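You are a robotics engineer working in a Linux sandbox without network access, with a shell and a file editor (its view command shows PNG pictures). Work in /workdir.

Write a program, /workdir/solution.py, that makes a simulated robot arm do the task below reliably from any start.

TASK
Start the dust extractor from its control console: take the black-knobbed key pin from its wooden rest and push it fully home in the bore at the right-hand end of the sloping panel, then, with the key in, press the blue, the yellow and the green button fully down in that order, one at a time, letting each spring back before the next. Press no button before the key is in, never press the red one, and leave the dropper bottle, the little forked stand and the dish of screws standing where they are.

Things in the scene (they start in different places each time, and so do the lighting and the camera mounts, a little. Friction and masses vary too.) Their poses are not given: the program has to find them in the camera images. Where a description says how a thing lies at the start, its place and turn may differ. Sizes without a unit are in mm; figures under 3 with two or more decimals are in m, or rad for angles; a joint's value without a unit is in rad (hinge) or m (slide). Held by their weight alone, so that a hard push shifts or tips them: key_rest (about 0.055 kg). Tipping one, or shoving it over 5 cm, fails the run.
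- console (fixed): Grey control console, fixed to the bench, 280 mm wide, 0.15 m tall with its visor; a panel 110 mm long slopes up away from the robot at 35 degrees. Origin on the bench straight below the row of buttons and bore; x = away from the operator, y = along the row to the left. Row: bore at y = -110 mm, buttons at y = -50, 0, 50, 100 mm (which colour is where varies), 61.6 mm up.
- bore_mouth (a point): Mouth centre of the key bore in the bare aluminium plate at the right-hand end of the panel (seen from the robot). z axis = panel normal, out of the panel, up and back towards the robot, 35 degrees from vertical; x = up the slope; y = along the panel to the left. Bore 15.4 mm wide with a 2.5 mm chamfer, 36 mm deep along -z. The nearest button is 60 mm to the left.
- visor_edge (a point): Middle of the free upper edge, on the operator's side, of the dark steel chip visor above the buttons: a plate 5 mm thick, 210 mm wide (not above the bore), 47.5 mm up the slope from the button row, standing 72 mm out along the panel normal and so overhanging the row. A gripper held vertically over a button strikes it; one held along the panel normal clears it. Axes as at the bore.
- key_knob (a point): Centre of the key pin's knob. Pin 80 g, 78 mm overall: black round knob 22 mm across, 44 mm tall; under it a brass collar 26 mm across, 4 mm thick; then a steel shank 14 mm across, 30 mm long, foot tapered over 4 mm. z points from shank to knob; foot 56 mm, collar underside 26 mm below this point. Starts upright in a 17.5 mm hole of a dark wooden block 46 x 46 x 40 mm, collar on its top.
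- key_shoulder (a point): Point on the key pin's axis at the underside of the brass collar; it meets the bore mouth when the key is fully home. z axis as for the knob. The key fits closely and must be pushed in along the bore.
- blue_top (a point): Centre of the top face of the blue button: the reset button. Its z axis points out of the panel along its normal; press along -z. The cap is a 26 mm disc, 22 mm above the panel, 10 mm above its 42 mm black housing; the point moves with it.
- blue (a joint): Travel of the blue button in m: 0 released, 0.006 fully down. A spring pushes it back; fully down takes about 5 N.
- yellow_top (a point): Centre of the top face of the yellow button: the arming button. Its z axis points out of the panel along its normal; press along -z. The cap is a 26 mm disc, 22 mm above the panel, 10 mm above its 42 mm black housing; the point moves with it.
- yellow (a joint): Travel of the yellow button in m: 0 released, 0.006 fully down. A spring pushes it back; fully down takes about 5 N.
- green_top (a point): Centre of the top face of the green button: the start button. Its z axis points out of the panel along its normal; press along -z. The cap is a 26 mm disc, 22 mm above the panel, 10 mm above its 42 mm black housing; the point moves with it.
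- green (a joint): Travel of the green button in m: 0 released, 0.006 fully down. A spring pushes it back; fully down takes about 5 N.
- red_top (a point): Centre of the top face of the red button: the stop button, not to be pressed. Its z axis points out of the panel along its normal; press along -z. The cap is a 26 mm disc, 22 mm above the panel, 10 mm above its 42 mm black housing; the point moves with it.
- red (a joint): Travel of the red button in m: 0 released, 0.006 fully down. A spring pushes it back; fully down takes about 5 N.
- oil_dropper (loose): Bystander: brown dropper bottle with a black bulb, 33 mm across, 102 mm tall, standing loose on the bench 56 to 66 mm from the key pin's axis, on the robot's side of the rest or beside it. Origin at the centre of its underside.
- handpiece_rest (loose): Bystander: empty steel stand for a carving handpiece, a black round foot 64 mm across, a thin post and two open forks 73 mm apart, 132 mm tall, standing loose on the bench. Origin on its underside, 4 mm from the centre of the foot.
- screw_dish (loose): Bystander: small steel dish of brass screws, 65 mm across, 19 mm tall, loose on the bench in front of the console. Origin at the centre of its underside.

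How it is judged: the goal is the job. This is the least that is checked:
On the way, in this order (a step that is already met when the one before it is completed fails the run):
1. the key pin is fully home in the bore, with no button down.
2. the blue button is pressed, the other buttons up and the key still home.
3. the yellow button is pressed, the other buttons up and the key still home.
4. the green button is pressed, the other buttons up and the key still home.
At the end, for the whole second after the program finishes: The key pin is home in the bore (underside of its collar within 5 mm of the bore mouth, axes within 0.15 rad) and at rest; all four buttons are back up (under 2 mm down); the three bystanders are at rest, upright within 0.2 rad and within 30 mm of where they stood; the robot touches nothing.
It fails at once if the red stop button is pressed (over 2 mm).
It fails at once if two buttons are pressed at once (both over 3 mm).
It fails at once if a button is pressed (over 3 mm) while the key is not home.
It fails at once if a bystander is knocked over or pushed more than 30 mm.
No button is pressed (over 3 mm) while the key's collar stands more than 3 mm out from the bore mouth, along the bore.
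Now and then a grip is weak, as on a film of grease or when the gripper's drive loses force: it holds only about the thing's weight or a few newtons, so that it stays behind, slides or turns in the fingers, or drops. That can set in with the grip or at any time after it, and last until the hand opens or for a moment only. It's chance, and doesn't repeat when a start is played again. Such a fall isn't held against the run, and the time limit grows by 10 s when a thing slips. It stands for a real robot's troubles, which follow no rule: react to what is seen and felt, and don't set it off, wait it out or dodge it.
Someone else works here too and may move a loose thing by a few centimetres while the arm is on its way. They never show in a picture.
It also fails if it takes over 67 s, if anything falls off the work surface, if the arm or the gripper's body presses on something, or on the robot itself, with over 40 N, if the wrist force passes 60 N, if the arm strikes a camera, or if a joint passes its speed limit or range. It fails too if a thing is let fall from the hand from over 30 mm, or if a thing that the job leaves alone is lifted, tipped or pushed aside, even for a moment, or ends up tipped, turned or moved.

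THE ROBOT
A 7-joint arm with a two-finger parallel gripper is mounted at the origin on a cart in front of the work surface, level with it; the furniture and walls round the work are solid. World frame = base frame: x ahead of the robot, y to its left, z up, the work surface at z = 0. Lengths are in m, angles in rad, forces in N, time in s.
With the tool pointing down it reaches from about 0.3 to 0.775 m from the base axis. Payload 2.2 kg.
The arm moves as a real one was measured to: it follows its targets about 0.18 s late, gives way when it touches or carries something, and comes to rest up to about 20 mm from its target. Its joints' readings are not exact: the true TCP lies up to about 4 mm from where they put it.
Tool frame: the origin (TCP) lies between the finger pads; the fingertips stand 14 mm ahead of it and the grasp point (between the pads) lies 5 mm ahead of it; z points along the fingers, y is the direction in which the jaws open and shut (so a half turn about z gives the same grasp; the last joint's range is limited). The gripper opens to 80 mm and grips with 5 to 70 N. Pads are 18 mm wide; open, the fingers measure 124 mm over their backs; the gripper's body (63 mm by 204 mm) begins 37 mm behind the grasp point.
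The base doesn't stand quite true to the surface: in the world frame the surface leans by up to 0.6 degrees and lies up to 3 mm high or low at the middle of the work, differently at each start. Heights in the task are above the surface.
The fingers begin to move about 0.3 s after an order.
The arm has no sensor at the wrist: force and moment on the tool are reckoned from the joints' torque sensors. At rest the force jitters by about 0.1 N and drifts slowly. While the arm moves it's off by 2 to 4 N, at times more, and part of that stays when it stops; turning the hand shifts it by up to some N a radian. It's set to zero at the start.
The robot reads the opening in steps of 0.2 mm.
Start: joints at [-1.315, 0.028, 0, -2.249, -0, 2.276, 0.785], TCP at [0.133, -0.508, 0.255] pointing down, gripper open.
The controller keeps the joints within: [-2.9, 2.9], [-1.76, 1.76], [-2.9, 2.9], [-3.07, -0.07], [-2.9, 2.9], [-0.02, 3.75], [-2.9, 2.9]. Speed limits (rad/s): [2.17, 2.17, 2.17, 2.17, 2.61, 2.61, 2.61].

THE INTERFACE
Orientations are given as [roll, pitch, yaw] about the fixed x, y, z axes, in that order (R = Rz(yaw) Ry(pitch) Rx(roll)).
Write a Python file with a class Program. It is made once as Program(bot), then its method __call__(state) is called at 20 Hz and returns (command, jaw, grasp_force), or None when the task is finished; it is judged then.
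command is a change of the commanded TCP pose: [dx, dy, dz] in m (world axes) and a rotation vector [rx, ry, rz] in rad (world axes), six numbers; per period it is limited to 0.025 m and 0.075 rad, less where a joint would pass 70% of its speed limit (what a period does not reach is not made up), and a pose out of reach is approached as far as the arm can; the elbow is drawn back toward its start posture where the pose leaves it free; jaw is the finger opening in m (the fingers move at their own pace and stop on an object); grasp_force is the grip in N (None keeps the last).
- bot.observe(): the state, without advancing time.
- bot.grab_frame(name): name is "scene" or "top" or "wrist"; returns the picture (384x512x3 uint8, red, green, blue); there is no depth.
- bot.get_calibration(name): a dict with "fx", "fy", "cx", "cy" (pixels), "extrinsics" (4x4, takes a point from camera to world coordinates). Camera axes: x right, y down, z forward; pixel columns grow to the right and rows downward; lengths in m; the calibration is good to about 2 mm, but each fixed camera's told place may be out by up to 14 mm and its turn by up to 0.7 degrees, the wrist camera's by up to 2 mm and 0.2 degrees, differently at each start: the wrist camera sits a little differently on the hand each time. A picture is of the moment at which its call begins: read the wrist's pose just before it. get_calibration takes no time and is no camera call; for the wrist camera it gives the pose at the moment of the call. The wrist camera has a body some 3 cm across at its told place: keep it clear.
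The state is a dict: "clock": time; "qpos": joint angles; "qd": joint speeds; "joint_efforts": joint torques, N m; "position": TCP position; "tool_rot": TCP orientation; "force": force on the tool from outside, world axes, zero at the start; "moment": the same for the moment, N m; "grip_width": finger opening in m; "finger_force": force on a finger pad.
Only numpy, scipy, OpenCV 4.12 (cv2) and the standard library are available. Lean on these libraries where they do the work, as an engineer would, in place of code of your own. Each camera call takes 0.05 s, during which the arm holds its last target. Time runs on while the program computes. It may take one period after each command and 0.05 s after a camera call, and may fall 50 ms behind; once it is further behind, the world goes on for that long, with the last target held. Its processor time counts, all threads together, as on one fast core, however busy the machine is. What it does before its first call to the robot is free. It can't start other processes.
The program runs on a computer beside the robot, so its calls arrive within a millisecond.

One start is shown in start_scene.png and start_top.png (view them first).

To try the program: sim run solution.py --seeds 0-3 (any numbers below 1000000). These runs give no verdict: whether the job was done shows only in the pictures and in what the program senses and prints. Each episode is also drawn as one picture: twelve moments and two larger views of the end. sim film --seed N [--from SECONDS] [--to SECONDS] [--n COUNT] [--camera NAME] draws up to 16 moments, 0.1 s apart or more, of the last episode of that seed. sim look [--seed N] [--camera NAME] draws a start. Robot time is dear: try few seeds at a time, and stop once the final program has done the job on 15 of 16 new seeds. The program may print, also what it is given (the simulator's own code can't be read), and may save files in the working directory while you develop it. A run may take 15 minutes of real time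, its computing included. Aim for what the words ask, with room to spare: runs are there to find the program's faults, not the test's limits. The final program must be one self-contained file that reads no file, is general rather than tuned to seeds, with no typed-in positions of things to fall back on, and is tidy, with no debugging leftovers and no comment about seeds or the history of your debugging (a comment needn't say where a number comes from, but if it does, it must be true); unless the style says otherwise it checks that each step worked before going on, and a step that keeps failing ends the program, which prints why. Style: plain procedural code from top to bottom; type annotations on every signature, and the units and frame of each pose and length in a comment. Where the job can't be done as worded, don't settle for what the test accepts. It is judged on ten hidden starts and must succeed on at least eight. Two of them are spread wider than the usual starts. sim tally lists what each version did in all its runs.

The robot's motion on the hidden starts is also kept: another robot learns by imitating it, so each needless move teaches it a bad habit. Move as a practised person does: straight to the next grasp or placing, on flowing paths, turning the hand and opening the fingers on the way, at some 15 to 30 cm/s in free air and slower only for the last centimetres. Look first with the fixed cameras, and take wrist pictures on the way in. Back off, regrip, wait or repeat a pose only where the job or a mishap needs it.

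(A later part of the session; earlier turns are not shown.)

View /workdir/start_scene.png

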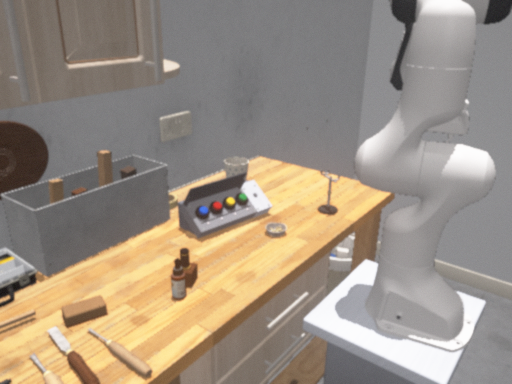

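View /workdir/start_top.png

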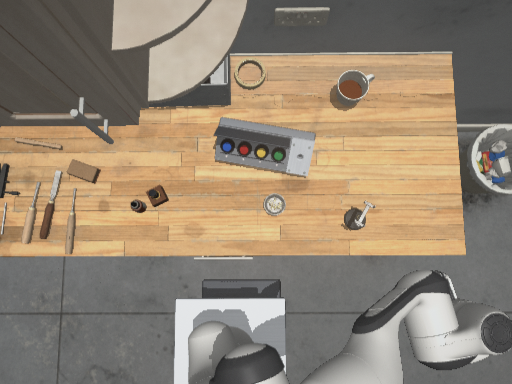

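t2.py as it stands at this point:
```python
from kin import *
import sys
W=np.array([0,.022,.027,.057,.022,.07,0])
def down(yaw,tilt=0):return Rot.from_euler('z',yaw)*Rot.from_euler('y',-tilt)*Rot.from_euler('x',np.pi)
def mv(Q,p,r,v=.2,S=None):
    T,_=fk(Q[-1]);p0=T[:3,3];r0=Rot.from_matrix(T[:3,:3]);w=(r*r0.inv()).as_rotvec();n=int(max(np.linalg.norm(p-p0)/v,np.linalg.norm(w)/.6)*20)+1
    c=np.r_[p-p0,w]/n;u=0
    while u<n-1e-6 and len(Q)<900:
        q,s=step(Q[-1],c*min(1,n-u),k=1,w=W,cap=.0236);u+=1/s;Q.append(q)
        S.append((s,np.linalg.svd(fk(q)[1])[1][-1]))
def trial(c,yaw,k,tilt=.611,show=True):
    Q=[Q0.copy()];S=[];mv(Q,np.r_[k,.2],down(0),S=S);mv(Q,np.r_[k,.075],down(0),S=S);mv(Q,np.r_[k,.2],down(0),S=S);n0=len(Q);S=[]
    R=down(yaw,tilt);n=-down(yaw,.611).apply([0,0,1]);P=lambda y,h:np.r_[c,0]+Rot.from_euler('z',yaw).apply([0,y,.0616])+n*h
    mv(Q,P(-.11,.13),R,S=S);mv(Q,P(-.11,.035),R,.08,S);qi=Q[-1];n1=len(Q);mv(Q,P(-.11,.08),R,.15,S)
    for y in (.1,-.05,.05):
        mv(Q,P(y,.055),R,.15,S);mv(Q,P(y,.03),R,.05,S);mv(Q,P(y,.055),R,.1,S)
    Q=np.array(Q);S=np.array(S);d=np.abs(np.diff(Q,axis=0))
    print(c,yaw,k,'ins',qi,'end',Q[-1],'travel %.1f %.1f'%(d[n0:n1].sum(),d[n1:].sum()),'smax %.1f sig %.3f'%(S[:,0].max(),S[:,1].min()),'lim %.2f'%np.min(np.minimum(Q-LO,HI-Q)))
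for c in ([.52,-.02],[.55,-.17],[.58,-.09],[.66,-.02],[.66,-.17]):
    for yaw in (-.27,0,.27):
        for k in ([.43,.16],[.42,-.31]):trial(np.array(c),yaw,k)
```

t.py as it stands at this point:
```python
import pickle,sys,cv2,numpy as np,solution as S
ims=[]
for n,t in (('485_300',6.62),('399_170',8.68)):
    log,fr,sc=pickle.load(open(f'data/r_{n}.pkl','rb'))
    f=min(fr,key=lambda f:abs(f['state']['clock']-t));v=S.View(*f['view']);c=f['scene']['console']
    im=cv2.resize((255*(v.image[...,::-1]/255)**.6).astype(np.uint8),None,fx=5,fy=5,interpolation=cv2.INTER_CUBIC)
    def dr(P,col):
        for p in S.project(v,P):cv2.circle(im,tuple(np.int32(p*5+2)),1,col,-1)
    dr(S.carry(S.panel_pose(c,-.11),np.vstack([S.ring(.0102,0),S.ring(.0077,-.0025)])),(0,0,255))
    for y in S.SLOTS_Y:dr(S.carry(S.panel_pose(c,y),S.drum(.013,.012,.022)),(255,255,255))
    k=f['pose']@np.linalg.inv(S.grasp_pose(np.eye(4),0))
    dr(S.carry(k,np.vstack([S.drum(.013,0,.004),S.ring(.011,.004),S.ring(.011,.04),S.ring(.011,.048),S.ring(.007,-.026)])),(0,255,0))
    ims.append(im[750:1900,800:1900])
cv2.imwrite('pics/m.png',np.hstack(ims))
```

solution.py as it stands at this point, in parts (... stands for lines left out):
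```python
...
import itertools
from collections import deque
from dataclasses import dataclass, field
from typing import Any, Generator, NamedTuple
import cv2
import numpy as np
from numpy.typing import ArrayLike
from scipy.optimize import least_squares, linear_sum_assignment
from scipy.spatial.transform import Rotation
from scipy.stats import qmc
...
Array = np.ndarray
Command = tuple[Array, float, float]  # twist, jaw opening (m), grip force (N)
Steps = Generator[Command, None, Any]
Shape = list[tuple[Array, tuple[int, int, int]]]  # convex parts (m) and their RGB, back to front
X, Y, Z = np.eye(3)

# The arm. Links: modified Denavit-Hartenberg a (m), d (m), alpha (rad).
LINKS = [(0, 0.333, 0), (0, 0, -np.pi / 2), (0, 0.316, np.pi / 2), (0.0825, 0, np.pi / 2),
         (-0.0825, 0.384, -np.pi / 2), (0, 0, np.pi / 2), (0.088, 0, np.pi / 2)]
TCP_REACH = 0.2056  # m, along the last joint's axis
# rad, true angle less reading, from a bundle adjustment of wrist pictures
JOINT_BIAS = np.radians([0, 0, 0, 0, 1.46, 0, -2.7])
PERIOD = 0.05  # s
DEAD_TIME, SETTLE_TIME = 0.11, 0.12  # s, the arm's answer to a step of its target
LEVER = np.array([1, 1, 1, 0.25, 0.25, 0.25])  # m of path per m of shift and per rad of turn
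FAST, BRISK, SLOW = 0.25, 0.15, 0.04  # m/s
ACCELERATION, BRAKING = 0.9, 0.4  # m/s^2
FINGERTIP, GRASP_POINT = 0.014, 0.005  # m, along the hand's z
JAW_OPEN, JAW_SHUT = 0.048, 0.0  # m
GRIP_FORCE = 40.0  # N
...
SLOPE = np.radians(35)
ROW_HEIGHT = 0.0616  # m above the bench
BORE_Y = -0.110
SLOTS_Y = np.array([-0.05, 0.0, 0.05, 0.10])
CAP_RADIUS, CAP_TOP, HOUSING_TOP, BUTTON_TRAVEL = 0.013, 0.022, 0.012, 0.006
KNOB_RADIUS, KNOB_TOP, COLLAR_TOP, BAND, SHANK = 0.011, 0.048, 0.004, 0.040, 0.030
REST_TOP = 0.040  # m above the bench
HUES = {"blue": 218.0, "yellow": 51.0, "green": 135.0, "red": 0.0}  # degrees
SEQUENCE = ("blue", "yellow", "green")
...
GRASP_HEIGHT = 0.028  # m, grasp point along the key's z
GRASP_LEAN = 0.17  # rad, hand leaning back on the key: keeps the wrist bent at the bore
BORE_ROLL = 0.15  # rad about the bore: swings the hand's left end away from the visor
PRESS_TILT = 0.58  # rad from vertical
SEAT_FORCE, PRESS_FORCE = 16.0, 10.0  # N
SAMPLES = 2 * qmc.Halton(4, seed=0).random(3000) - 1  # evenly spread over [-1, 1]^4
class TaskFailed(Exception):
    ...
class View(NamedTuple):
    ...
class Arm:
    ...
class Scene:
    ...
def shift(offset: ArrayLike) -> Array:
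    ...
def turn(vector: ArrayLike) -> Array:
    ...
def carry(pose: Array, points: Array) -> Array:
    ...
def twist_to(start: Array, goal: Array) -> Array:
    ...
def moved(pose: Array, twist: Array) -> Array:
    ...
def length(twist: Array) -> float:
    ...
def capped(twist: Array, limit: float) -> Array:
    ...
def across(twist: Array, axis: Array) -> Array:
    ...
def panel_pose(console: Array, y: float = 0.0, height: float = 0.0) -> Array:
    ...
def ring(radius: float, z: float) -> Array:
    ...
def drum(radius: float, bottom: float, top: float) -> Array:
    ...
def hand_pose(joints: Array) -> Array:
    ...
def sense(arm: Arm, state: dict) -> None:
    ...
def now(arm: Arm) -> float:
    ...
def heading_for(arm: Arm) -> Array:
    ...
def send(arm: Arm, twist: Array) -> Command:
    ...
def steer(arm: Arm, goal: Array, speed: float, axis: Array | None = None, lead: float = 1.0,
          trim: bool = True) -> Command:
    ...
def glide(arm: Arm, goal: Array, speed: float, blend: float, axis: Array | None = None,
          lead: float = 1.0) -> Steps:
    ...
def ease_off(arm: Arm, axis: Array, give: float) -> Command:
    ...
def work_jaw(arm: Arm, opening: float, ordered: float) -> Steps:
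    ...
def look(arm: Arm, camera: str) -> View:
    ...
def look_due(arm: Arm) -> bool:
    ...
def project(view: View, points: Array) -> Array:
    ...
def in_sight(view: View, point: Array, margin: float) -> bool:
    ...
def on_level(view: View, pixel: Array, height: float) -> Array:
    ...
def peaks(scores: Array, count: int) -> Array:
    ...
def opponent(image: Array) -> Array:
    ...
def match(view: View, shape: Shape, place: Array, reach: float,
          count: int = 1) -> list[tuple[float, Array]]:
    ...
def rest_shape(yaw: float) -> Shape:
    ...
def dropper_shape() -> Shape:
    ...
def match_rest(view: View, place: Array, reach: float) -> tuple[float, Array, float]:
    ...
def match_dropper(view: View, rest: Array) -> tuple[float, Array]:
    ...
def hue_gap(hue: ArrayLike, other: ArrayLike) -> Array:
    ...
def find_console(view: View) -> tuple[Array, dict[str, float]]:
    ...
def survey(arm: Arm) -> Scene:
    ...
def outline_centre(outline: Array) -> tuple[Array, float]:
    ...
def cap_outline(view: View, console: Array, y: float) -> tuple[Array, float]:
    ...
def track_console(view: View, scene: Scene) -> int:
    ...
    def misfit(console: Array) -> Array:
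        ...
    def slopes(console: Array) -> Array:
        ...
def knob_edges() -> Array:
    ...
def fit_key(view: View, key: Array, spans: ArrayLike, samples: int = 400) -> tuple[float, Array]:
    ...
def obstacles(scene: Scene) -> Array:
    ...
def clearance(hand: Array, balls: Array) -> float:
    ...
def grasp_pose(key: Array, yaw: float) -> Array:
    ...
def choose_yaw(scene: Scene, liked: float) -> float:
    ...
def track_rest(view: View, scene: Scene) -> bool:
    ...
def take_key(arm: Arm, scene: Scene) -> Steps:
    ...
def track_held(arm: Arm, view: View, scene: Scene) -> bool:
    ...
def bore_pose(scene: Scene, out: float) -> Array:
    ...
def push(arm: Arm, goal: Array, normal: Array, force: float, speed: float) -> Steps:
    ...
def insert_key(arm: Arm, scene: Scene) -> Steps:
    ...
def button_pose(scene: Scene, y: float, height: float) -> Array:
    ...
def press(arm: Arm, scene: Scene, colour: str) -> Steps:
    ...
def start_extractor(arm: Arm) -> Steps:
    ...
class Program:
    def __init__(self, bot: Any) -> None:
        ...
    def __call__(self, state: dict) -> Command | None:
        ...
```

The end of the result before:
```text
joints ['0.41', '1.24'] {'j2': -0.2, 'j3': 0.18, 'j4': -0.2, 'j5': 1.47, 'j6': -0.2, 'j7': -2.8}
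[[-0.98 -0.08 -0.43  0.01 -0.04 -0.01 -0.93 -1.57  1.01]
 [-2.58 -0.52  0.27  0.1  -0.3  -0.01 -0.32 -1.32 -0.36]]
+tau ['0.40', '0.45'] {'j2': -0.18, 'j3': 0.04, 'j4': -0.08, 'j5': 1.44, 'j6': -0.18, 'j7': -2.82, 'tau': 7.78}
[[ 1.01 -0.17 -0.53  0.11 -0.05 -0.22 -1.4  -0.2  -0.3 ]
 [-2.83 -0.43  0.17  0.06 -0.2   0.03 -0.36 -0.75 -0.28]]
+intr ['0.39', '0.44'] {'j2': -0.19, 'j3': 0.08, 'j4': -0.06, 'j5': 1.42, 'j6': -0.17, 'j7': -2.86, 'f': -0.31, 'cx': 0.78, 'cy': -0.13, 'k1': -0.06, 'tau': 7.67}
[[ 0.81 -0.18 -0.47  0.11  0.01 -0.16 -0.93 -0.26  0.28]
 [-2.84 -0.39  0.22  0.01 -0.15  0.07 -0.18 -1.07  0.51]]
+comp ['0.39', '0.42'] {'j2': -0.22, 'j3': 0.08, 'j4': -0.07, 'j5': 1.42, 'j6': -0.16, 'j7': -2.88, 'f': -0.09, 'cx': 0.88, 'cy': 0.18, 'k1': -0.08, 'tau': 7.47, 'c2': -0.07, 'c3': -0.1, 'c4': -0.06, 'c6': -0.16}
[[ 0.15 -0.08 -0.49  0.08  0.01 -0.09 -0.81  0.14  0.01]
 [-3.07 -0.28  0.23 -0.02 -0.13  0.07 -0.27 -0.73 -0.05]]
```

```bash
cd /workdir; sed -i 's/np.radians(\[0, 0, 0, 0, 1.46, 0, -2.7\])/np.radians([0, -0.19, 0.05, -0.07, 1.44, -0.18, -2.83])/' solution.py
cat > lib.py <<'E'
import pickle,cv2,numpy as np,solution as S
np.set_printoptions(precision=1,suppress=True,linewidth=220)
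d=pickle.load(open('/workdir/data/s0.pkl','rb'));XC=np.linalg.inv(S.hand_pose(d['state']['qpos']))@d['wrist'][1]['extrinsics']
def frames(n):
    log,fr,sc=pickle.load(open(f'/workdir/data/r_{n}.pkl','rb'));o=[]
    for f in fr:
        if f['cam']=='wrist':
            s=f['state'];h=S.hand_pose(s['qpos']+S.JOINT_BIAS-.008*s['qd']);o.append((s['clock'],h,S.View(f['view'][0],f['view'][1],h@XC),f['scene']))
    return o
E
cat > t.py <<'E'
from lib import *
from scipy.optimize import minimize
from scipy.ndimage import map_coordinates
X,Y,Z=np.eye(3)
def edges(b0,b1,r=.01085,rb=.0112):
    a=np.linspace(-1.3,1.3,15);u=np.column_stack([np.cos(a),np.sin(a),0*a]);side=np.linspace(.007,.016,4)[:,None]*Z;top=np.linspace(.042,.046,4)[:,None]*Z;o=np.ones((4,1))
    E=[(u*r+Z*.004,u),(u*rb+Z*b0,-u),(u*r+Z*b1,u),(side+Y*r,o*Y),(side-Y*r,-o*Y),(top+Y*r,o*Y),(top-Y*r,-o*Y)]
    return np.concatenate(E,axis=1)
def score(v,G,k,E):
    ax=k[:3,2];s=np.cross(ax,v.pose[:3,3]-k[:3,3]);s/=np.linalg.norm(s);F=np.array([np.cross(s,ax),s,ax])
    p=S.project(v,E[0]@F+k[:3,3]);n=S.project(v,(E[0]+1e-4*E[1])@F+k[:3,3])-p;n/=np.linalg.norm(n,axis=1,keepdims=True)
    g=np.column_stack([map_coordinates(x,p.T[::-1],order=1) for x in G]);return np.tanh((g*n).sum(1)/40).mean()
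for n,zz in (('485_300',.0028+.04),('399_170',.0028+.04)):
    fr=frames(n)
    for t,h,v,sc in fr:
        red=cv2.GaussianBlur(v.image[...,0].astype(np.float32),(0,0),.8);G=np.gradient(red)[::-1]
        held=sc['held'];inh=held[2,2]<0
        if t>(6.7 if n[0]=='4' else 8.7) or S.project(v,sc['key'][:3,3]).max()>450:continue
        k0=h@S.shift([0,.001,-.002])@np.linalg.inv(S.grasp_pose(np.eye(4),0)) if inh else S.shift(sc['key'][:3,3]+[0,0,.003])
        def f(x):return -score(v,G,k0@S.shift(x[:3]/1e3),edges(x[3]/1e3,x[4]/1e3))
        rs=[minimize(f,x0,method='Nelder-Mead',options=dict(initial_simplex=np.vstack([x0,x0+np.eye(5)]))) for x0 in [np.r_[dx,0,0,b,b+3.] for dx in(-2,0,2) for b in(37,39)]]
        r=min(rs,key=lambda r:r.fun);k=k0@S.shift(r.x[:3]/1e3)
        print('%.2f'%t,inh,'%.2f'%r.fun,r.x[3:],k[:3,3]*1e3,(np.linalg.inv(h)@k)[:3,3]*1e3)
E
python3 t.py
cat > t2.py <<'E'
from lib import *
ims=[]
for n in ('485_300','399_170'):
    for t,h,v,sc in frames(n):
        c=sc['console'].copy();scn=S.Scene(**sc);m=S.track_console(v,scn);c=scn.console
        if t<5.5 or (n[0]=='3' and t<7.4):continue
        P=S.panel_pose(c,-.11)
        if not S.in_sight(v,P[:3,3],25):continue
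        g=np.stack(np.gradient(cv2.GaussianBlur(v.image.mean(2,dtype=np.float32),(0,0),.8))[::-1],-1)
        off=np.mgrid[-20:21,-20:21,0:1].reshape(3,-1).T*.00025;sco=0
        for r,z in((.0102,0),(.0077,-.0025)):
            ring=S.ring(r,z);p=S.project(v,S.carry(P,ring));tg=np.roll(p,1,0)-np.roll(p,-1,0);tg/=np.linalg.norm(tg,axis=1,keepdims=True)
            gg=cv2.remap(g,S.project(v,S.carry(P,ring+off[:,None])).astype(np.float32),None,cv2.INTER_LINEAR)
            al=np.abs((gg*tg).sum(-1));ac=np.abs(gg[...,0]*tg[:,1]-gg[...,1]*tg[:,0]);sco=sco+((ac-al)/(np.hypot(ac,al)+5)).mean(1)/2
        i=sco.argmax();print(n,'%.2f'%t,m,c*1e3,'%.2f'%sco[i],off[i]*1e3,S.carry(P,off[i])*1e3)
        u=S.project(v,P[:3,3]).astype(int)-25;im=cv2.resize(v.image[u[1]:u[1]+50,u[0]:u[0]+50,::-1],None,fx=6,fy=6,interpolation=cv2.INTER_CUBIC)
        for p in S.project(v,S.carry(P,np.vstack([S.ring(.0102,0),S.ring(.0077,-.0025)])+off[i])):cv2.circle(im,tuple(np.int32((p-u)*6+2.5)),1,(0,0,255),-1)
        ims.append(im)
while len(ims)%6:ims.append(ims[0]*0)
cv2.imwrite('pics/m.png',np.vstack([np.hstack(ims[k:k+6]) for k in range(0,len(ims),6)]))
E
python3 t2.py
```

View /workdir/pics/m.png

```text
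1.42 False -0.34 [48.2 66.4] [ 475.  -301.7   37.9] [  79.5 -175.7  188.2]
1.67 False -0.59 [36.  41.6] [ 475.5 -300.5   33.2] [  86.3 -127.8  183.5]
1.92 False -0.51 [35.7 42.5] [ 474.4 -299.9   27.9] [ 75.9 -84.3 178. ]
2.17 False -0.49 [34.4 41.7] [ 472.5 -301.5   31.2] [ 54.4 -38.8 163.7]
2.42 False -0.60 [35.1 40.6] [ 472.9 -302.8   37.3] [ 32.7  -6.7 139.1]
2.67 False -0.61 [36.4 40.6] [ 473.5 -302.5   39.5] [18.3  1.8 93. ]
3.87 True -0.63 [37.6 41. ] [ 472.4 -308.    38.9] [ 0.9  1.2 31. ]
4.12 True -0.65 [37.5 40.8] [ 474.2 -307.2   41.3] [ 0.9  1.2 30.9]
4.37 True -0.64 [37.7 41. ] [ 478.3 -308.4   74.4] [ 0.7  1.3 31.3]
4.62 True -0.58 [37.6 41. ] [ 475.1 -305.3  123.1] [ 0.8  1.3 31.2]
4.87 True -0.55 [37.7 41. ] [ 473.4 -285.9  155.4] [ 0.8  1.3 31.2]
5.12 True -0.59 [37.6 40.9] [ 474.5 -247.8  159.2] [ 0.7  1.3 31.2]
5.37 True -0.60 [37.5 40.8] [ 472.3 -213.9  164.9] [ 0.9  1.2 30.8]
5.62 True -0.64 [37.5 40.9] [ 474.1 -205.5  166.3] [ 0.8  1.2 31. ]
5.87 True -0.64 [37.6 40.9] [ 478.9 -205.   159.9] [ 0.8  1.2 31. ]
6.12 True -0.63 [37.6 41. ] [ 481.6 -203.6  133.8] [ 0.9  1.2 31. ]
6.37 True -0.65 [37.6 41. ] [ 493.  -205.   109.3] [ 0.9  1.2 30.9]
6.62 True -0.67 [37.6 41. ] [ 503.1 -210.3  101. ] [ 0.8  1.3 31.1]
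2.63 False -0.01 [36.8 38.7] [402.2 168.8  45.6] [ -51.6 -208.2  180.2]
2.88 False -0.47 [34.9 41. ] [413.1 176.6  32.4] [  -6.8 -182.6  183.1]
3.13 False -0.45 [35.7 43.9] [410.5 184.4  15.3] [  11.7 -138.2  193.1]
3.38 False -0.46 [41.5 50.1] [400.9 188.1 -16.6] [ 16.2 -78.  215.9]
3.63 False -0.51 [41.3 48.8] [400.2 175.2  -3.3] [ 16.8 -21.7 184.1]
3.88 False -0.62 [35.  42.1] [412.3 171.   34.5] [ 14.7   3.3 107.6]
5.18 True -0.57 [37.7 41.1] [412.2 169.8  35.8] [-1.1  1.7 32.3]
5.43 True -0.56 [37.5 40.8] [413.3 172.5  39.5] [-1.   1.7 31.9]
5.68 True -0.57 [37.2 40.6] [417.6 173.1  74.6] [-0.6  1.5 31.2]
5.93 True -0.60 [37.2 40.6] [414.3 172.1 122.5] [-0.6  1.5 31.2]
6.18 True -0.58 [37.2 40.6] [414.2 148.5 152.9] [-0.6  1.5 31.2]
6.43 True -0.58 [37.2 40.6] [419.2  94.5 153.6] [-0.6  1.5 31.2]
6.68 True -0.59 [37.2 40.6] [432.1  38.4 152.7] [-0.6  1.5 31.2]
6.93 True -0.55 [37.2 40.6] [442.3 -10.3 159.5] [-0.8  1.5 31.4]
7.18 True -0.59 [37.3 40.7] [451.  -63.4 166.1] [-0.7  1.5 31.4]
7.43 True -0.65 [37.2 40.6] [ 455.1 -115.6  172.5] [-0.8  1.5 31.4]
7.68 True -0.69 [37.2 40.6] [ 462.2 -160.7  175.6] [-0.8  1.5 31.4]
7.93 True -0.74 [37.1 40.5] [ 479.6 -182.2  169.3] [-0.7  1.4 31.2]
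8.18 True -0.74 [37.2 40.5] [ 496.2 -192.5  157.8] [-0.6  1.4 31.1]
485_300 5.62 3 [ 549.7 -108.8    0.6 -204.9] 0.42 [ 0.5 -2.3  0. ] [ 527.3 -218.8   62.4]
485_300 5.87 3 [ 550.  -108.9    0.4 -206.2] 0.46 [ 0.  -2.3  0. ] [ 527.  -218.7   62. ]
485_300 6.12 3 [ 550.2 -109.     1.3 -205.9] 0.50 [ 0.2 -1.8  0. ] [ 527.5 -218.4   63. ]
485_300 6.37 2 [ 549.9 -108.7   -0.2 -206. ] 0.48 [ 0.  -2.5  0. ] [ 526.9 -218.8   61.4]
485_300 6.62 2 [ 550.1 -108.7   -0.2 -205.1] 0.35 [ 0.2 -2.3  0. ] [ 527.5 -218.6   61.6]
485_300 8.02 0 [ 550.9 -109.7   -1.  -207.4] 0.46 [-1.2 -1.8  0. ] [ 526.8 -218.8   59.9]
485_300 8.27 2 [ 550.4 -108.9   -0.8 -205.7] 0.48 [-0.2 -2.5  0. ] [ 527.2 -218.9   60.7]
485_300 8.52 3 [ 549.8 -109.2    0.3 -204.9] 0.48 [-0.2 -2.3  0. ] [ 526.8 -219.1   61.7]
485_300 8.77 4 [ 549.7 -109.     0.1 -205.2] 0.51 [-0.5 -2.3  0. ] [ 526.4 -218.8   61.4]
399_170 7.68 4 [ 585.9 -110.3   -3.1 -235. ] 0.33 [ 0.2 -3.   0. ] [ 559.8 -220.2   58.7]
399_170 7.93 3 [ 585.8 -110.1   -2.9 -233.8] 0.37 [ 0.2 -2.8  0. ] [ 559.9 -219.9   58.8]
399_170 8.18 3 [ 585.8 -110.3   -2.9 -233.7] 0.40 [ 0.2 -2.8  0. ] [ 559.9 -220.    58.9]
399_170 8.43 3 [ 585.9 -110.3   -2.9 -234.7] 0.41 [ 0.2 -2.5  0. ] [ 559.9 -219.8   58.9]
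399_170 8.68 0 [ 587.  -111.5   -4.4 -236.6] 0.37 [-1.5 -2.5  0. ] [ 559.5 -220.6   56.4]
399_170 10.58 0 [ 587.  -111.5   -4.4 -236.6] 0.39 [-2.5 -2.8  0. ] [ 558.6 -220.6   55.8]
399_170 10.83 0 [ 587.  -111.5   -4.4 -236.6] 0.39 [-1.8 -2.5  0. ] [ 559.3 -220.5   56.2]
399_170 11.08 3 [ 585.8 -109.9   -2.8 -236. ] 0.35 [ 0.5 -3.5  0. ] [ 559.6 -220.4   59.1]
399_170 11.33 4 [ 585.7 -110.1   -2.5 -236.2] 0.38 [ 0.2 -3.   0. ] [ 559.5 -220.    59.3]
399_170 11.58 4 [ 585.7 -110.1   -2.4 -235.9] 0.41 [ 0. -3.  0.] [ 559.3 -219.9   59.2]
399_170 14.58 2 [ 585.7 -110.    -2.6 -234.5] 0.39 [-0.5 -3.8  0. ] [ 558.9 -220.6   58.7]
399_170 14.83 2 [ 585.7 -109.8   -2.6 -234.6] 0.34 [-1.  -3.8  0. ] [ 558.5 -220.3   58.5]
```

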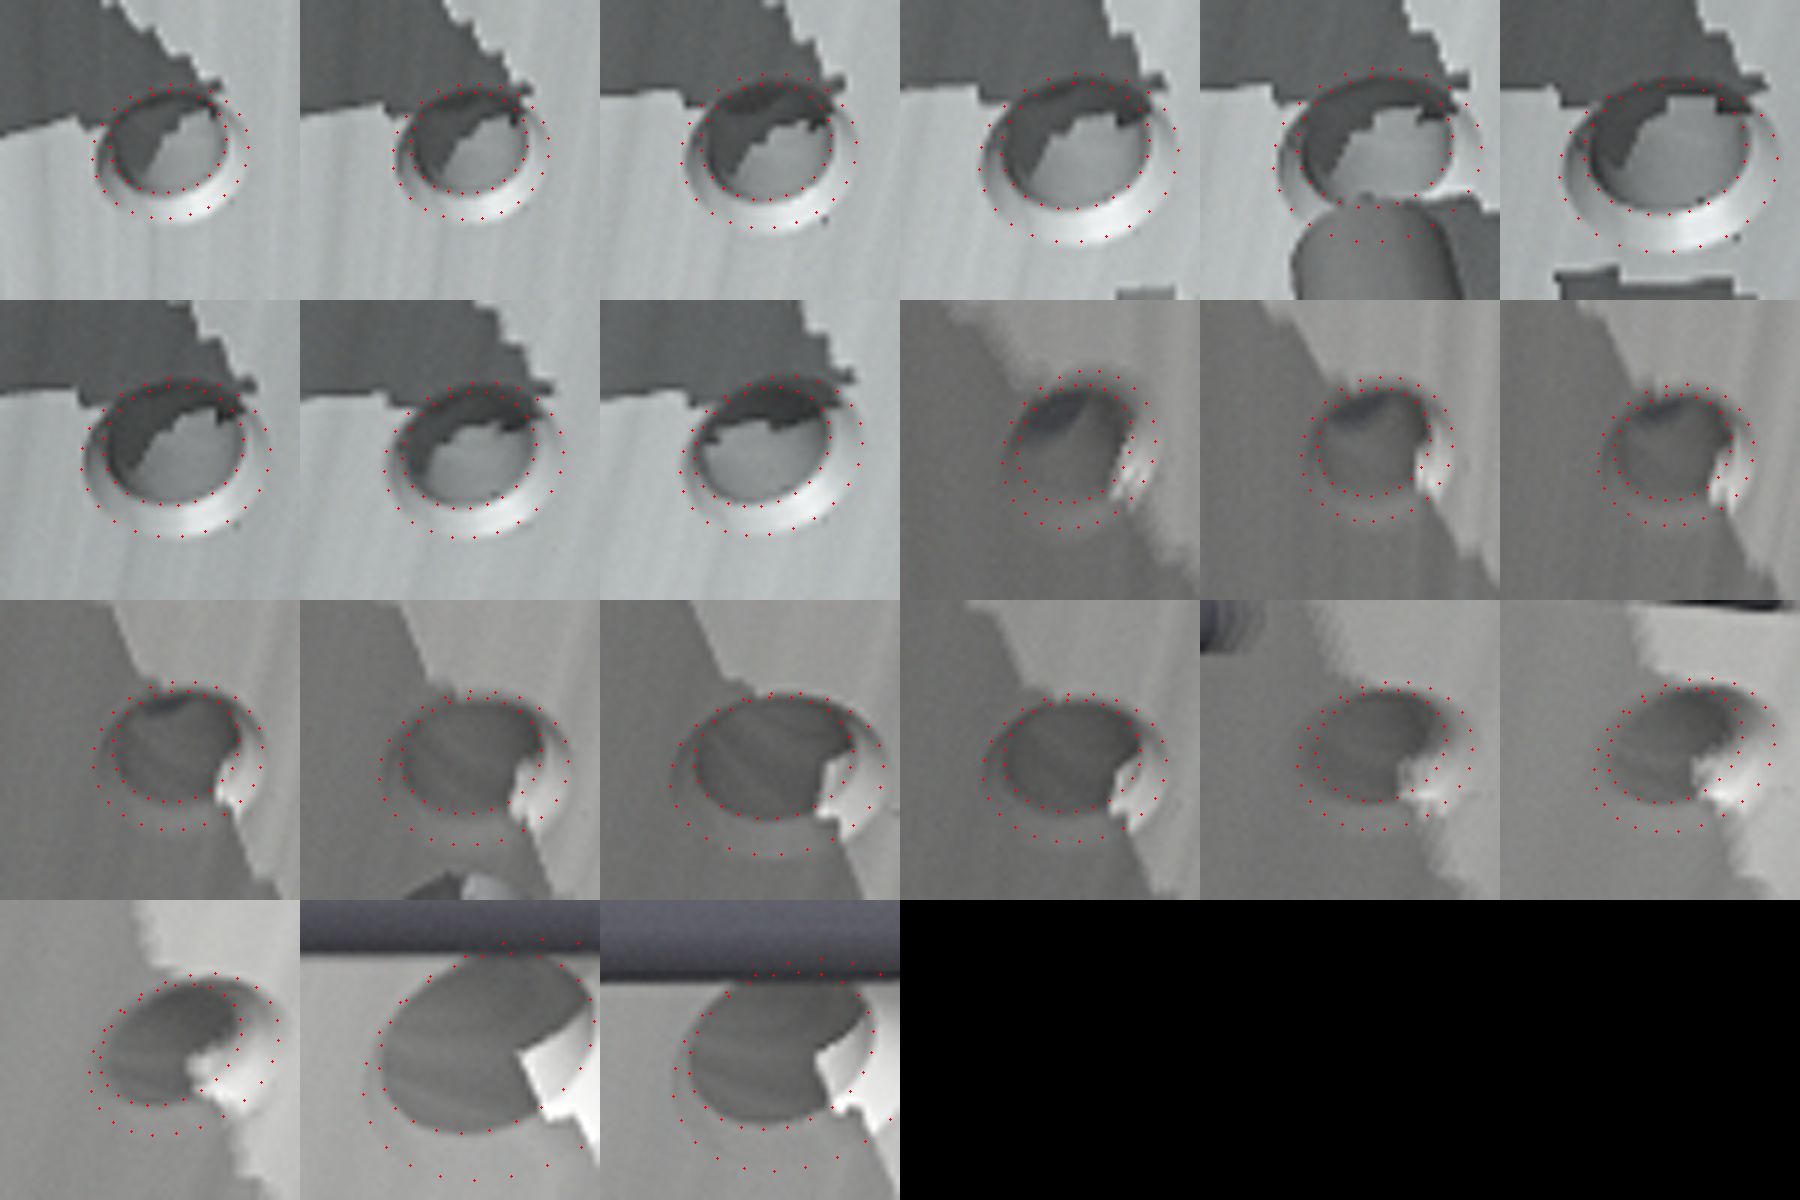

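```bash
cd /workdir; cat > idn.py <<'E'
import pickle,kin,numpy as np,solution as S,sys
from scipy.spatial.transform import Rotation as Rot
from scipy.optimize import least_squares
np.set_printoptions(precision=3,suppress=True,linewidth=200)
def series(n):
    if n[0]=='e':
        log=pickle.load(open(f'data/{n}.pkl','rb'))[0];st=[l[0] for l in log];C=[]
        for s,p,r in log:T=S.turn(r);T[:3,3]=p;C.append(T)
        if '399' in n:st,C=st[:255],C[:255]
        return st,C,[True]*len(st)
    log=pickle.load(open(f'data/{n}.pkl','rb'))[0][:-1];st=[l['state'] for l in log];T=kin.fk(st[0]['qpos'])[0];C=[]
    for l in log:T=S.moved(T,l['cmd'][0]);C.append(T)
    return st,C,[np.linalg.norm(s['force'])<6 for s in st]
D=[series(n) for n in sys.argv[1:]]
W=np.array([1,1,1,.2,.2,.2])*1e3
for delay in (.03,.06,.09,.12,.15):
    A=[];B=[]
    for k,(st,C,ok) in enumerate(D):
        t=np.array([s['clock'] for s in st]);qd=np.array([s['qd'] for s in st]);qdd=np.gradient(qd,t,axis=0)
        for i in range(6,len(st)):
            if not ok[i]:continue
            T,J=kin.fk(st[i]['qpos']);e=np.array([S.twist_to(T,C[j]) for j in range(i-6,i+1)]);e=np.array([np.interp(t[i]-delay,t[i-6:i+1]+.025,e[:,c]) for c in range(6)])
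            bias=np.zeros((6,6*len(D)));bias[:,6*k:6*k+6]=np.eye(6)
            A.append(np.hstack([J*qd[i],J*np.tanh(qd[i]/.02),J*qdd[i],bias])*W[:,None]);B.append(e*W)
    A=np.vstack(A);B=np.concatenate(B);x=np.linalg.lstsq(A,B,rcond=None)[0]
    print(delay,(A@x-B).reshape(-1,6).std(0),'\n T',x[:7],'\n F mrad',x[7:14]*1e3,'\n M',x[14:21])
print(x[21:].reshape(-1,6)*1e3)
E
python3 idn.py ex_0.485 ex_0.399 r_485_300 r_399_170
```

```text
0.03 [4.512 3.529 4.036 1.688 2.238 1.944] 
 T [0.165 0.221 0.175 0.226 0.163 0.218 0.159] 
 F mrad [ 1.462  6.692  1.209  7.702 11.253  9.753 19.975] 
 M [0.012 0.018 0.008 0.018 0.006 0.011 0.008]
0.06 [4.187 3.127 3.602 1.621 2.056 1.827] 
 T [0.14  0.198 0.146 0.201 0.135 0.192 0.132] 
 F mrad [ 1.249  6.28   1.107  7.449 11.142  9.933 20.066] 
 M [0.009 0.015 0.006 0.014 0.004 0.008 0.005]
0.09 [3.94  2.881 3.29  1.574 1.916 1.753] 
 T [0.114 0.174 0.117 0.175 0.106 0.165 0.104] 
 F mrad [ 1.11   5.909  1.056  7.216 10.992 10.063 20.093] 
 M [0.007 0.012 0.004 0.01  0.002 0.005 0.003]
0.12 [3.769 2.765 3.091 1.546 1.821 1.722] 
 T [0.087 0.148 0.088 0.148 0.078 0.138 0.076] 
 F mrad [ 1.045  5.579  1.058  7.002 10.802 10.141 20.057] 
 M [0.005 0.008 0.002 0.007 0.001 0.003 0.002]
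0.15 [3.652 2.684 2.976 1.53  1.756 1.702] 
 T [0.059 0.121 0.058 0.12  0.049 0.109 0.048] 
 F mrad [ 0.994  5.253  1.046  6.777 10.493 10.114 19.859] 
 M [0.003 0.006 0.001 0.004 0.    0.001 0.001]
[[ 1.391 -0.337  2.415  0.667 -4.3    5.894]
 [ 1.397  2.041  1.486 -3.199 -2.072 -4.679]
 [ 0.941 -0.116  4.224 -0.036  3.848  0.93 ]
 [ 0.95   0.079  3.675 -1.454  0.283  1.631]]
```

```bash
cd /workdir; cat > plant.py <<'E'
import pickle,kin,numpy as np,solution as S,sys
from scipy.optimize import least_squares
np.set_printoptions(precision=3,suppress=True,linewidth=200)
WN=np.array([0,.022,.027,.057,.022,.07,0])
def load(n):
    if n[0]=='e':
        log=pickle.load(open(f'data/{n}.pkl','rb'))[0];st=[l[0] for l in log];C=[]
        for s,p,r in log:T=S.turn(r);T[:3,3]=p;C.append(T)
        T0=kin.fk(st[0]['qpos'])[0];cm=[S.twist_to(a,b) for a,b in zip([T0]+C,C)]
        if '399' in n:st,cm=st[:255],cm[:255]
    else:
        log=pickle.load(open(f'data/{n}.pkl','rb'))[0][:-1];st=[l['state'] for l in log];cm=[l['cmd'][0] for l in log]
    q=st[0]['qpos'].copy();Q=[];ss=[]
    for c in cm:q,s=kin.step(q,c,k=1,w=WN,cap=.0236);Q.append(q);ss.append(s)
    print(n,'max scale',max(ss))
    return st,np.array(Q)
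def simulate(t,Qc,q0,x,h=.01):
    # x: delay, T(7), F(7), M(7), viscous-like smoothing
    tt=np.arange(0,t[-1],h);U=np.column_stack([np.interp(tt-x[0],np.c_[t,t+.05-1e-6].ravel(),np.c_[np.r_[q0[j],Qc[:-1,j]],Qc[:,j]].ravel()) for j in range(7)])
    T,F,M=x[1:8],x[8:15]/1e3,x[15:22]/100;q=q0.copy();v=np.zeros(7);out=[]
    for u in U:
        out.append(q);d=M/h+T;f=M/h*v+u-q
        v=np.sign(f)*np.maximum(np.abs(f)-F,0)/d+np.clip(f,-F,F)/d*x[22];q=q+v*h
    out=np.array(out);return np.column_stack([np.interp(t,tt,out[:,j]) for j in range(7)])
if __name__=='__main__':
    D=[]
    for n in sys.argv[1:]:
        st,Q=load(n);t=np.array([s['clock'] for s in st]);qm=np.array([s['qpos'] for s in st]);J=np.array([kin.fk(q)[1] for q in qm])
        D.append((t,Q,qm,J,np.array([np.linalg.norm(s['force'])<6 for s in st]),np.array([kin.fk(q)[0] for q in qm])))
    W=np.array([1,1,1,.2,.2,.2])*1e3
    def res(x,show=False):
        o=[]
        for t,Q,qm,J,ok,Tm in D:
            q=simulate(t,Q,qm[0],x);e=np.array([S.twist_to(a,kin.fk(b)[0]) for a,b in zip(Tm[::2],q[::2])])[ok[::2]]*W;e-=e.mean(0);o.append(e.ravel())
            if show:print(e.std(0))
        return np.concatenate(o)
    x0=np.r_[.06,[.12,.18,.12,.18,.11,.17,.11],[1,6,1,7,11,10,20],[.5]*7,.02]
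    r=least_squares(res,x0,bounds=(0,np.inf),x_scale=x0,loss='soft_l1',max_nfev=15,diff_step=.01);res(r.x,True);print(r.x);np.save('data/plant.npy',r.x)
E
time python3 plant.py ex_0.485 ex_0.399 r_485_300 r_399_170
```

```text
ex_0.485 max scale 1.1491112745767433
ex_0.399 max scale 1
r_485_300 max scale 1.0315483964464887
r_399_170 max scale 1
[2.697 2.486 2.833 1.356 1.278 0.809]
[2.146 1.455 3.12  0.701 1.755 1.128]
[3.55  2.782 3.365 1.058 1.044 1.153]
[3.635 1.775 2.868 1.574 1.434 0.961]
[ 0.054  0.124  0.203  0.133  0.198  0.107  0.175  0.112  1.984  3.361  0.691  5.4   13.677 12.794 22.077  0.765  1.116  0.529  0.772  0.165  0.     0.274  0.023]

real	0m32.228s
user	0m35.836s
sys	0m0.104s
```

```bash
cd /workdir; cat > plot.py <<'E'
import cv2,numpy as np
def plot(rows,path,w=1800,h=220):
    ims=[]
    for title,t,Y in rows:
        im=np.full((h,w,3),255,np.uint8);Y=np.atleast_2d(Y.T).T;m=np.abs(Y).max()+1e-9;lo=min(0,Y.min())
        fy=lambda y:h-10-(y-lo)/(Y.max()-lo+1e-9)*(h-30)
        for s in range(int(t[0])+1,int(t[-1])+1):x=int((s-t[0])/(t[-1]-t[0])*w);cv2.line(im,(x,0),(x,h),(225,225,225));cv2.putText(im,str(s),(x,h-2),0,.4,(0,0,0))
        cv2.line(im,(0,int(fy(0))),(w,int(fy(0))),(150,150,150))
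        for y,c in zip(Y.T,[(0,0,255),(0,160,0),(255,0,0),(0,160,200),(200,0,200),(160,160,0),(0,0,0)]):cv2.polylines(im,[np.int32(np.c_[(t-t[0])/(t[-1]-t[0])*w,fy(y)])],False,c,1,cv2.LINE_AA)
        cv2.putText(im,'%s [%.3g, %.3g]'%(title,Y.min(),Y.max()),(5,15),0,.5,(0,0,0));ims.append(im)
    cv2.imwrite(path,np.vstack(ims))
E
cat > t.py <<'E'
from plant import *
from plot import plot
x=np.load('data/plant.npy');rows=[]
for n in ('r_485_300','ex_0.485'):
    st,Q=load(n);t=np.array([s['clock'] for s in st]);qm=np.array([s['qpos'] for s in st]);q=simulate(t,Q,qm[0],x)
    e=np.array([S.twist_to(kin.fk(a)[0],kin.fk(b)[0]) for a,b in zip(qm,q)])
    rows+=[('model-meas xyz',t,e[:,:3]*1e3),('joint 2 4 6 model-meas',t,(q-qm)[:,[1,3,5]]*1e3),('qd 2 4 6',t,np.array([s['qd'] for s in st])[:,[1,3,5]]),('qd 1 3 5 7',t,np.array([s['qd'] for s in st])[:,::2])]
plot(rows,'pics/m.png')
E
python3 t.py
```

View /workdir/pics/m.png

```text
r_485_300 max scale 1.0315483964464887
ex_0.485 max scale 1.1491112745767433
```

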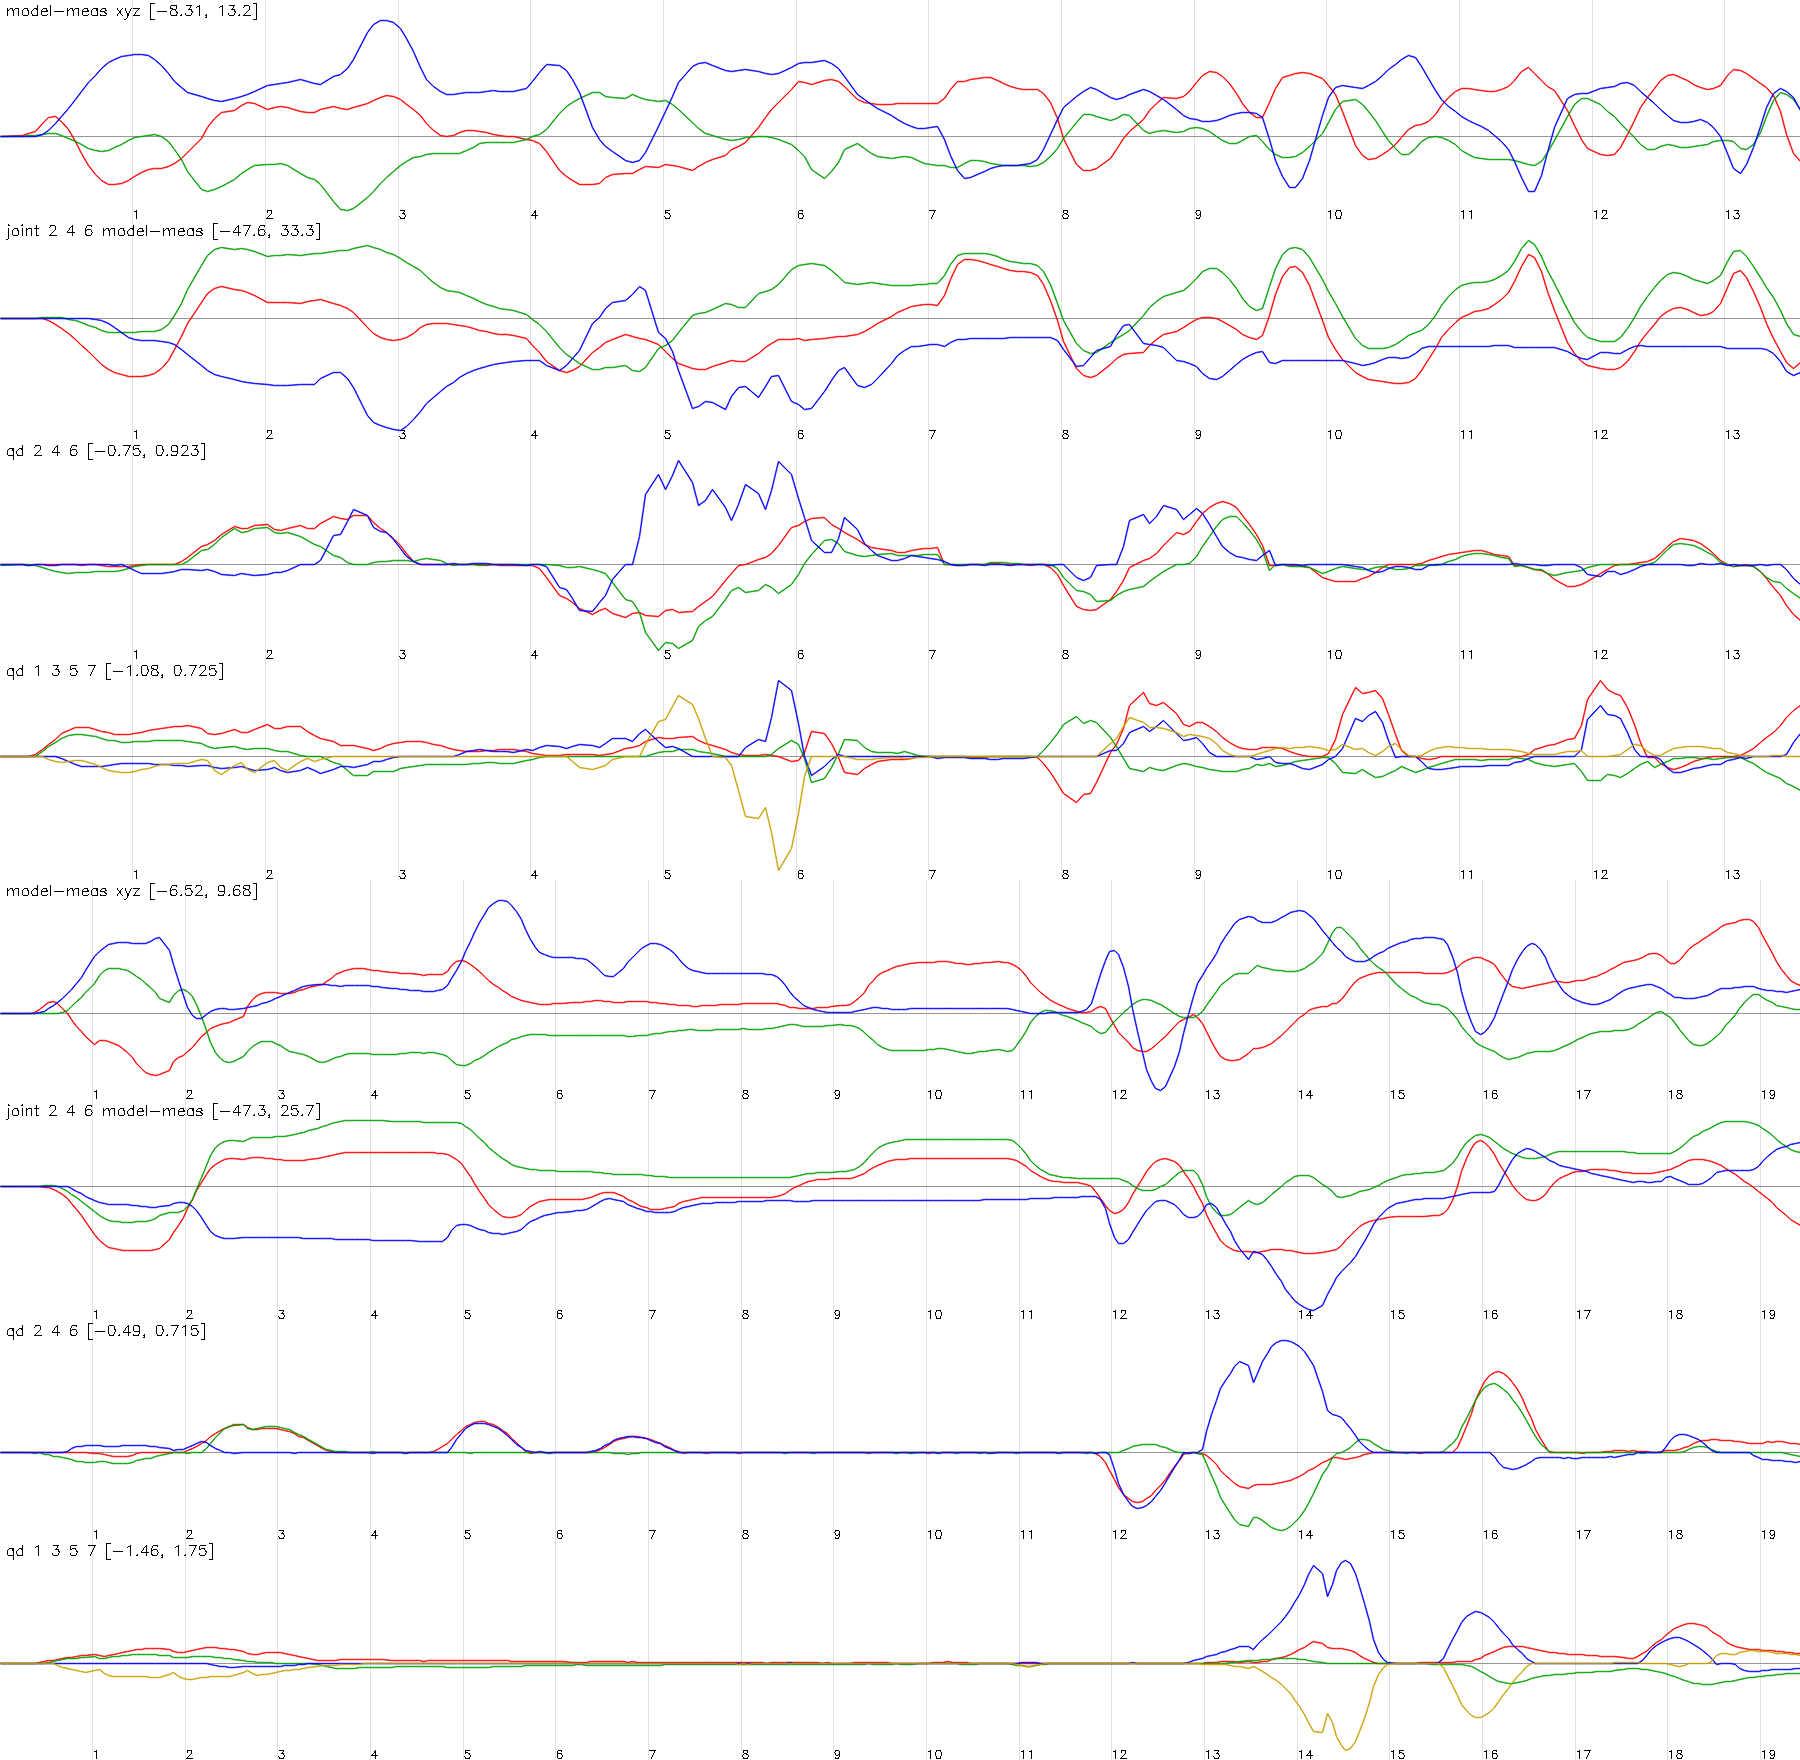

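```bash
cd /workdir; cat > plant2.py <<'E'
from plant import *
class Plant:
    def __init__(s,x,q):
        s.x=x;s.q=q.copy();s.v=np.zeros(7);s.fr=np.zeros(7)
    def setup(s,J):
        x=s.x;s.K=np.diag(x[1:8])+J.T@np.diag([x[8]]*3+[x[9]]*3)@J;s.D=np.diag(x[10:17])+J.T@np.diag([x[17]]*3+[x[18]]*3)@J
        s.M=np.diag([x[26],x[26],x[27],x[27],.08,.08,.08])+J[:3].T@J[:3]*x[28];s.J=J
    def step(s,u,h,f=None):
        x=s.x;F=x[19:26];b=s.M@s.v/h+s.K@(u-s.q)+x[30:32]@np.eye(7)[[1,3]];A=s.M/h+s.D+s.K*h
        if f is not None:b=b+s.J[:3].T@f
        v=s.v
        for _ in range(3):v=np.linalg.solve(A+np.diag(F/np.sqrt(v*v+x[29]**2)),b)
        s.v=v;s.q=s.q+v*h
def sim2(t,Qc,q0,x,Js,h=.025):
    tt=np.arange(0,t[-1]+h,h);U=np.column_stack([np.interp(tt-x[0],np.c_[t,t+.05-1e-6].ravel(),np.c_[np.r_[q0[j],Qc[:-1,j]],Qc[:,j]].ravel()) for j in range(7)])
    p=Plant(x,q0);out=[];k=np.clip(np.searchsorted(t,tt),0,len(t)-1);last=-1
    for u,i in zip(U,k):
        if i!=last:p.setup(Js[i]);last=i
        p.step(u,h);out.append(p.q)
    out=np.array(out);return np.column_stack([np.interp(t,tt,out[:,j]) for j in range(7)])
x0=np.r_[.05,40,30,50,25,35,25,10,400,15,4,6,5,5,3,2,1,37,2,.5,1,.5,1,.5,.4,.4,.5,.3,3,.005,.1,.1]
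def res(x,show=False):
    o=[]
    for t,Q,qm,J,ok,Tm in D:
        q=sim2(t,Q,qm[0],x,J);e=np.array([S.twist_to(a,kin.fk(b)[0]) for a,b in zip(Tm[::2],q[::2])])[ok[::2]]*W;e-=e.mean(0);o.append(e.ravel())
        if show:print(e.std(0))
    return np.r_[np.concatenate(o),(x/x0-1)*3]
W=np.array([1,1,1,.2,.2,.2])*1e3
if __name__=='__main__':
    D=[]
    for n in sys.argv[1:]:
        st,Q=load(n);t=np.array([s['clock'] for s in st]);qm=np.array([s['qpos'] for s in st]);J=np.array([kin.fk(q)[1] for q in qm])
        m={'r_485_300':7.05,'r_399_170':9.55}.get(n,99)>t
        D.append((t[m],Q[m],qm[m],J[m],np.ones(m.sum(),bool),np.array([kin.fk(q)[0] for q in qm[m]])))
    res(x0,True)
    r=least_squares(res,x0,bounds=(0,np.inf),x_scale=x0,loss='soft_l1',max_nfev=10,diff_step=.01);res(r.x,True);print(r.x);np.save('data/plant2.npy',r.x)
E
time python3 plant2.py ex_0.485 ex_0.399 r_485_300 r_399_170
```

```text
ex_0.485 max scale 1.1491112745767433
ex_0.399 max scale 1
r_485_300 max scale 1.0315483964464887
r_399_170 max scale 1
[1.304 1.467 1.584 0.892 1.128 1.213]
[1.245 3.125 1.589 1.102 0.834 1.44 ]
[2.064 2.44  3.463 1.131 1.514 1.794]
[1.888 4.758 3.138 1.417 1.478 0.949]
[0.879 0.632 0.83  0.482 0.803 0.463]
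[0.96  0.978 0.771 0.75  0.418 0.443]
[1.375 1.177 1.698 0.552 0.799 0.596]
[1.232 1.537 1.987 0.621 0.77  0.361]
[  0.06   77.971  25.247  35.735  18.773  43.344  24.78    8.702 211.857  13.95    8.264   5.174   4.491   4.351   4.837   2.44    1.05   17.976   2.045   0.992   0.721   0.385   0.71    0.95
   0.515   0.443   0.696   0.147   2.472   0.      0.114   0.   ]

real	0m38.321s
user	0m41.327s
sys	0m0.120s
```

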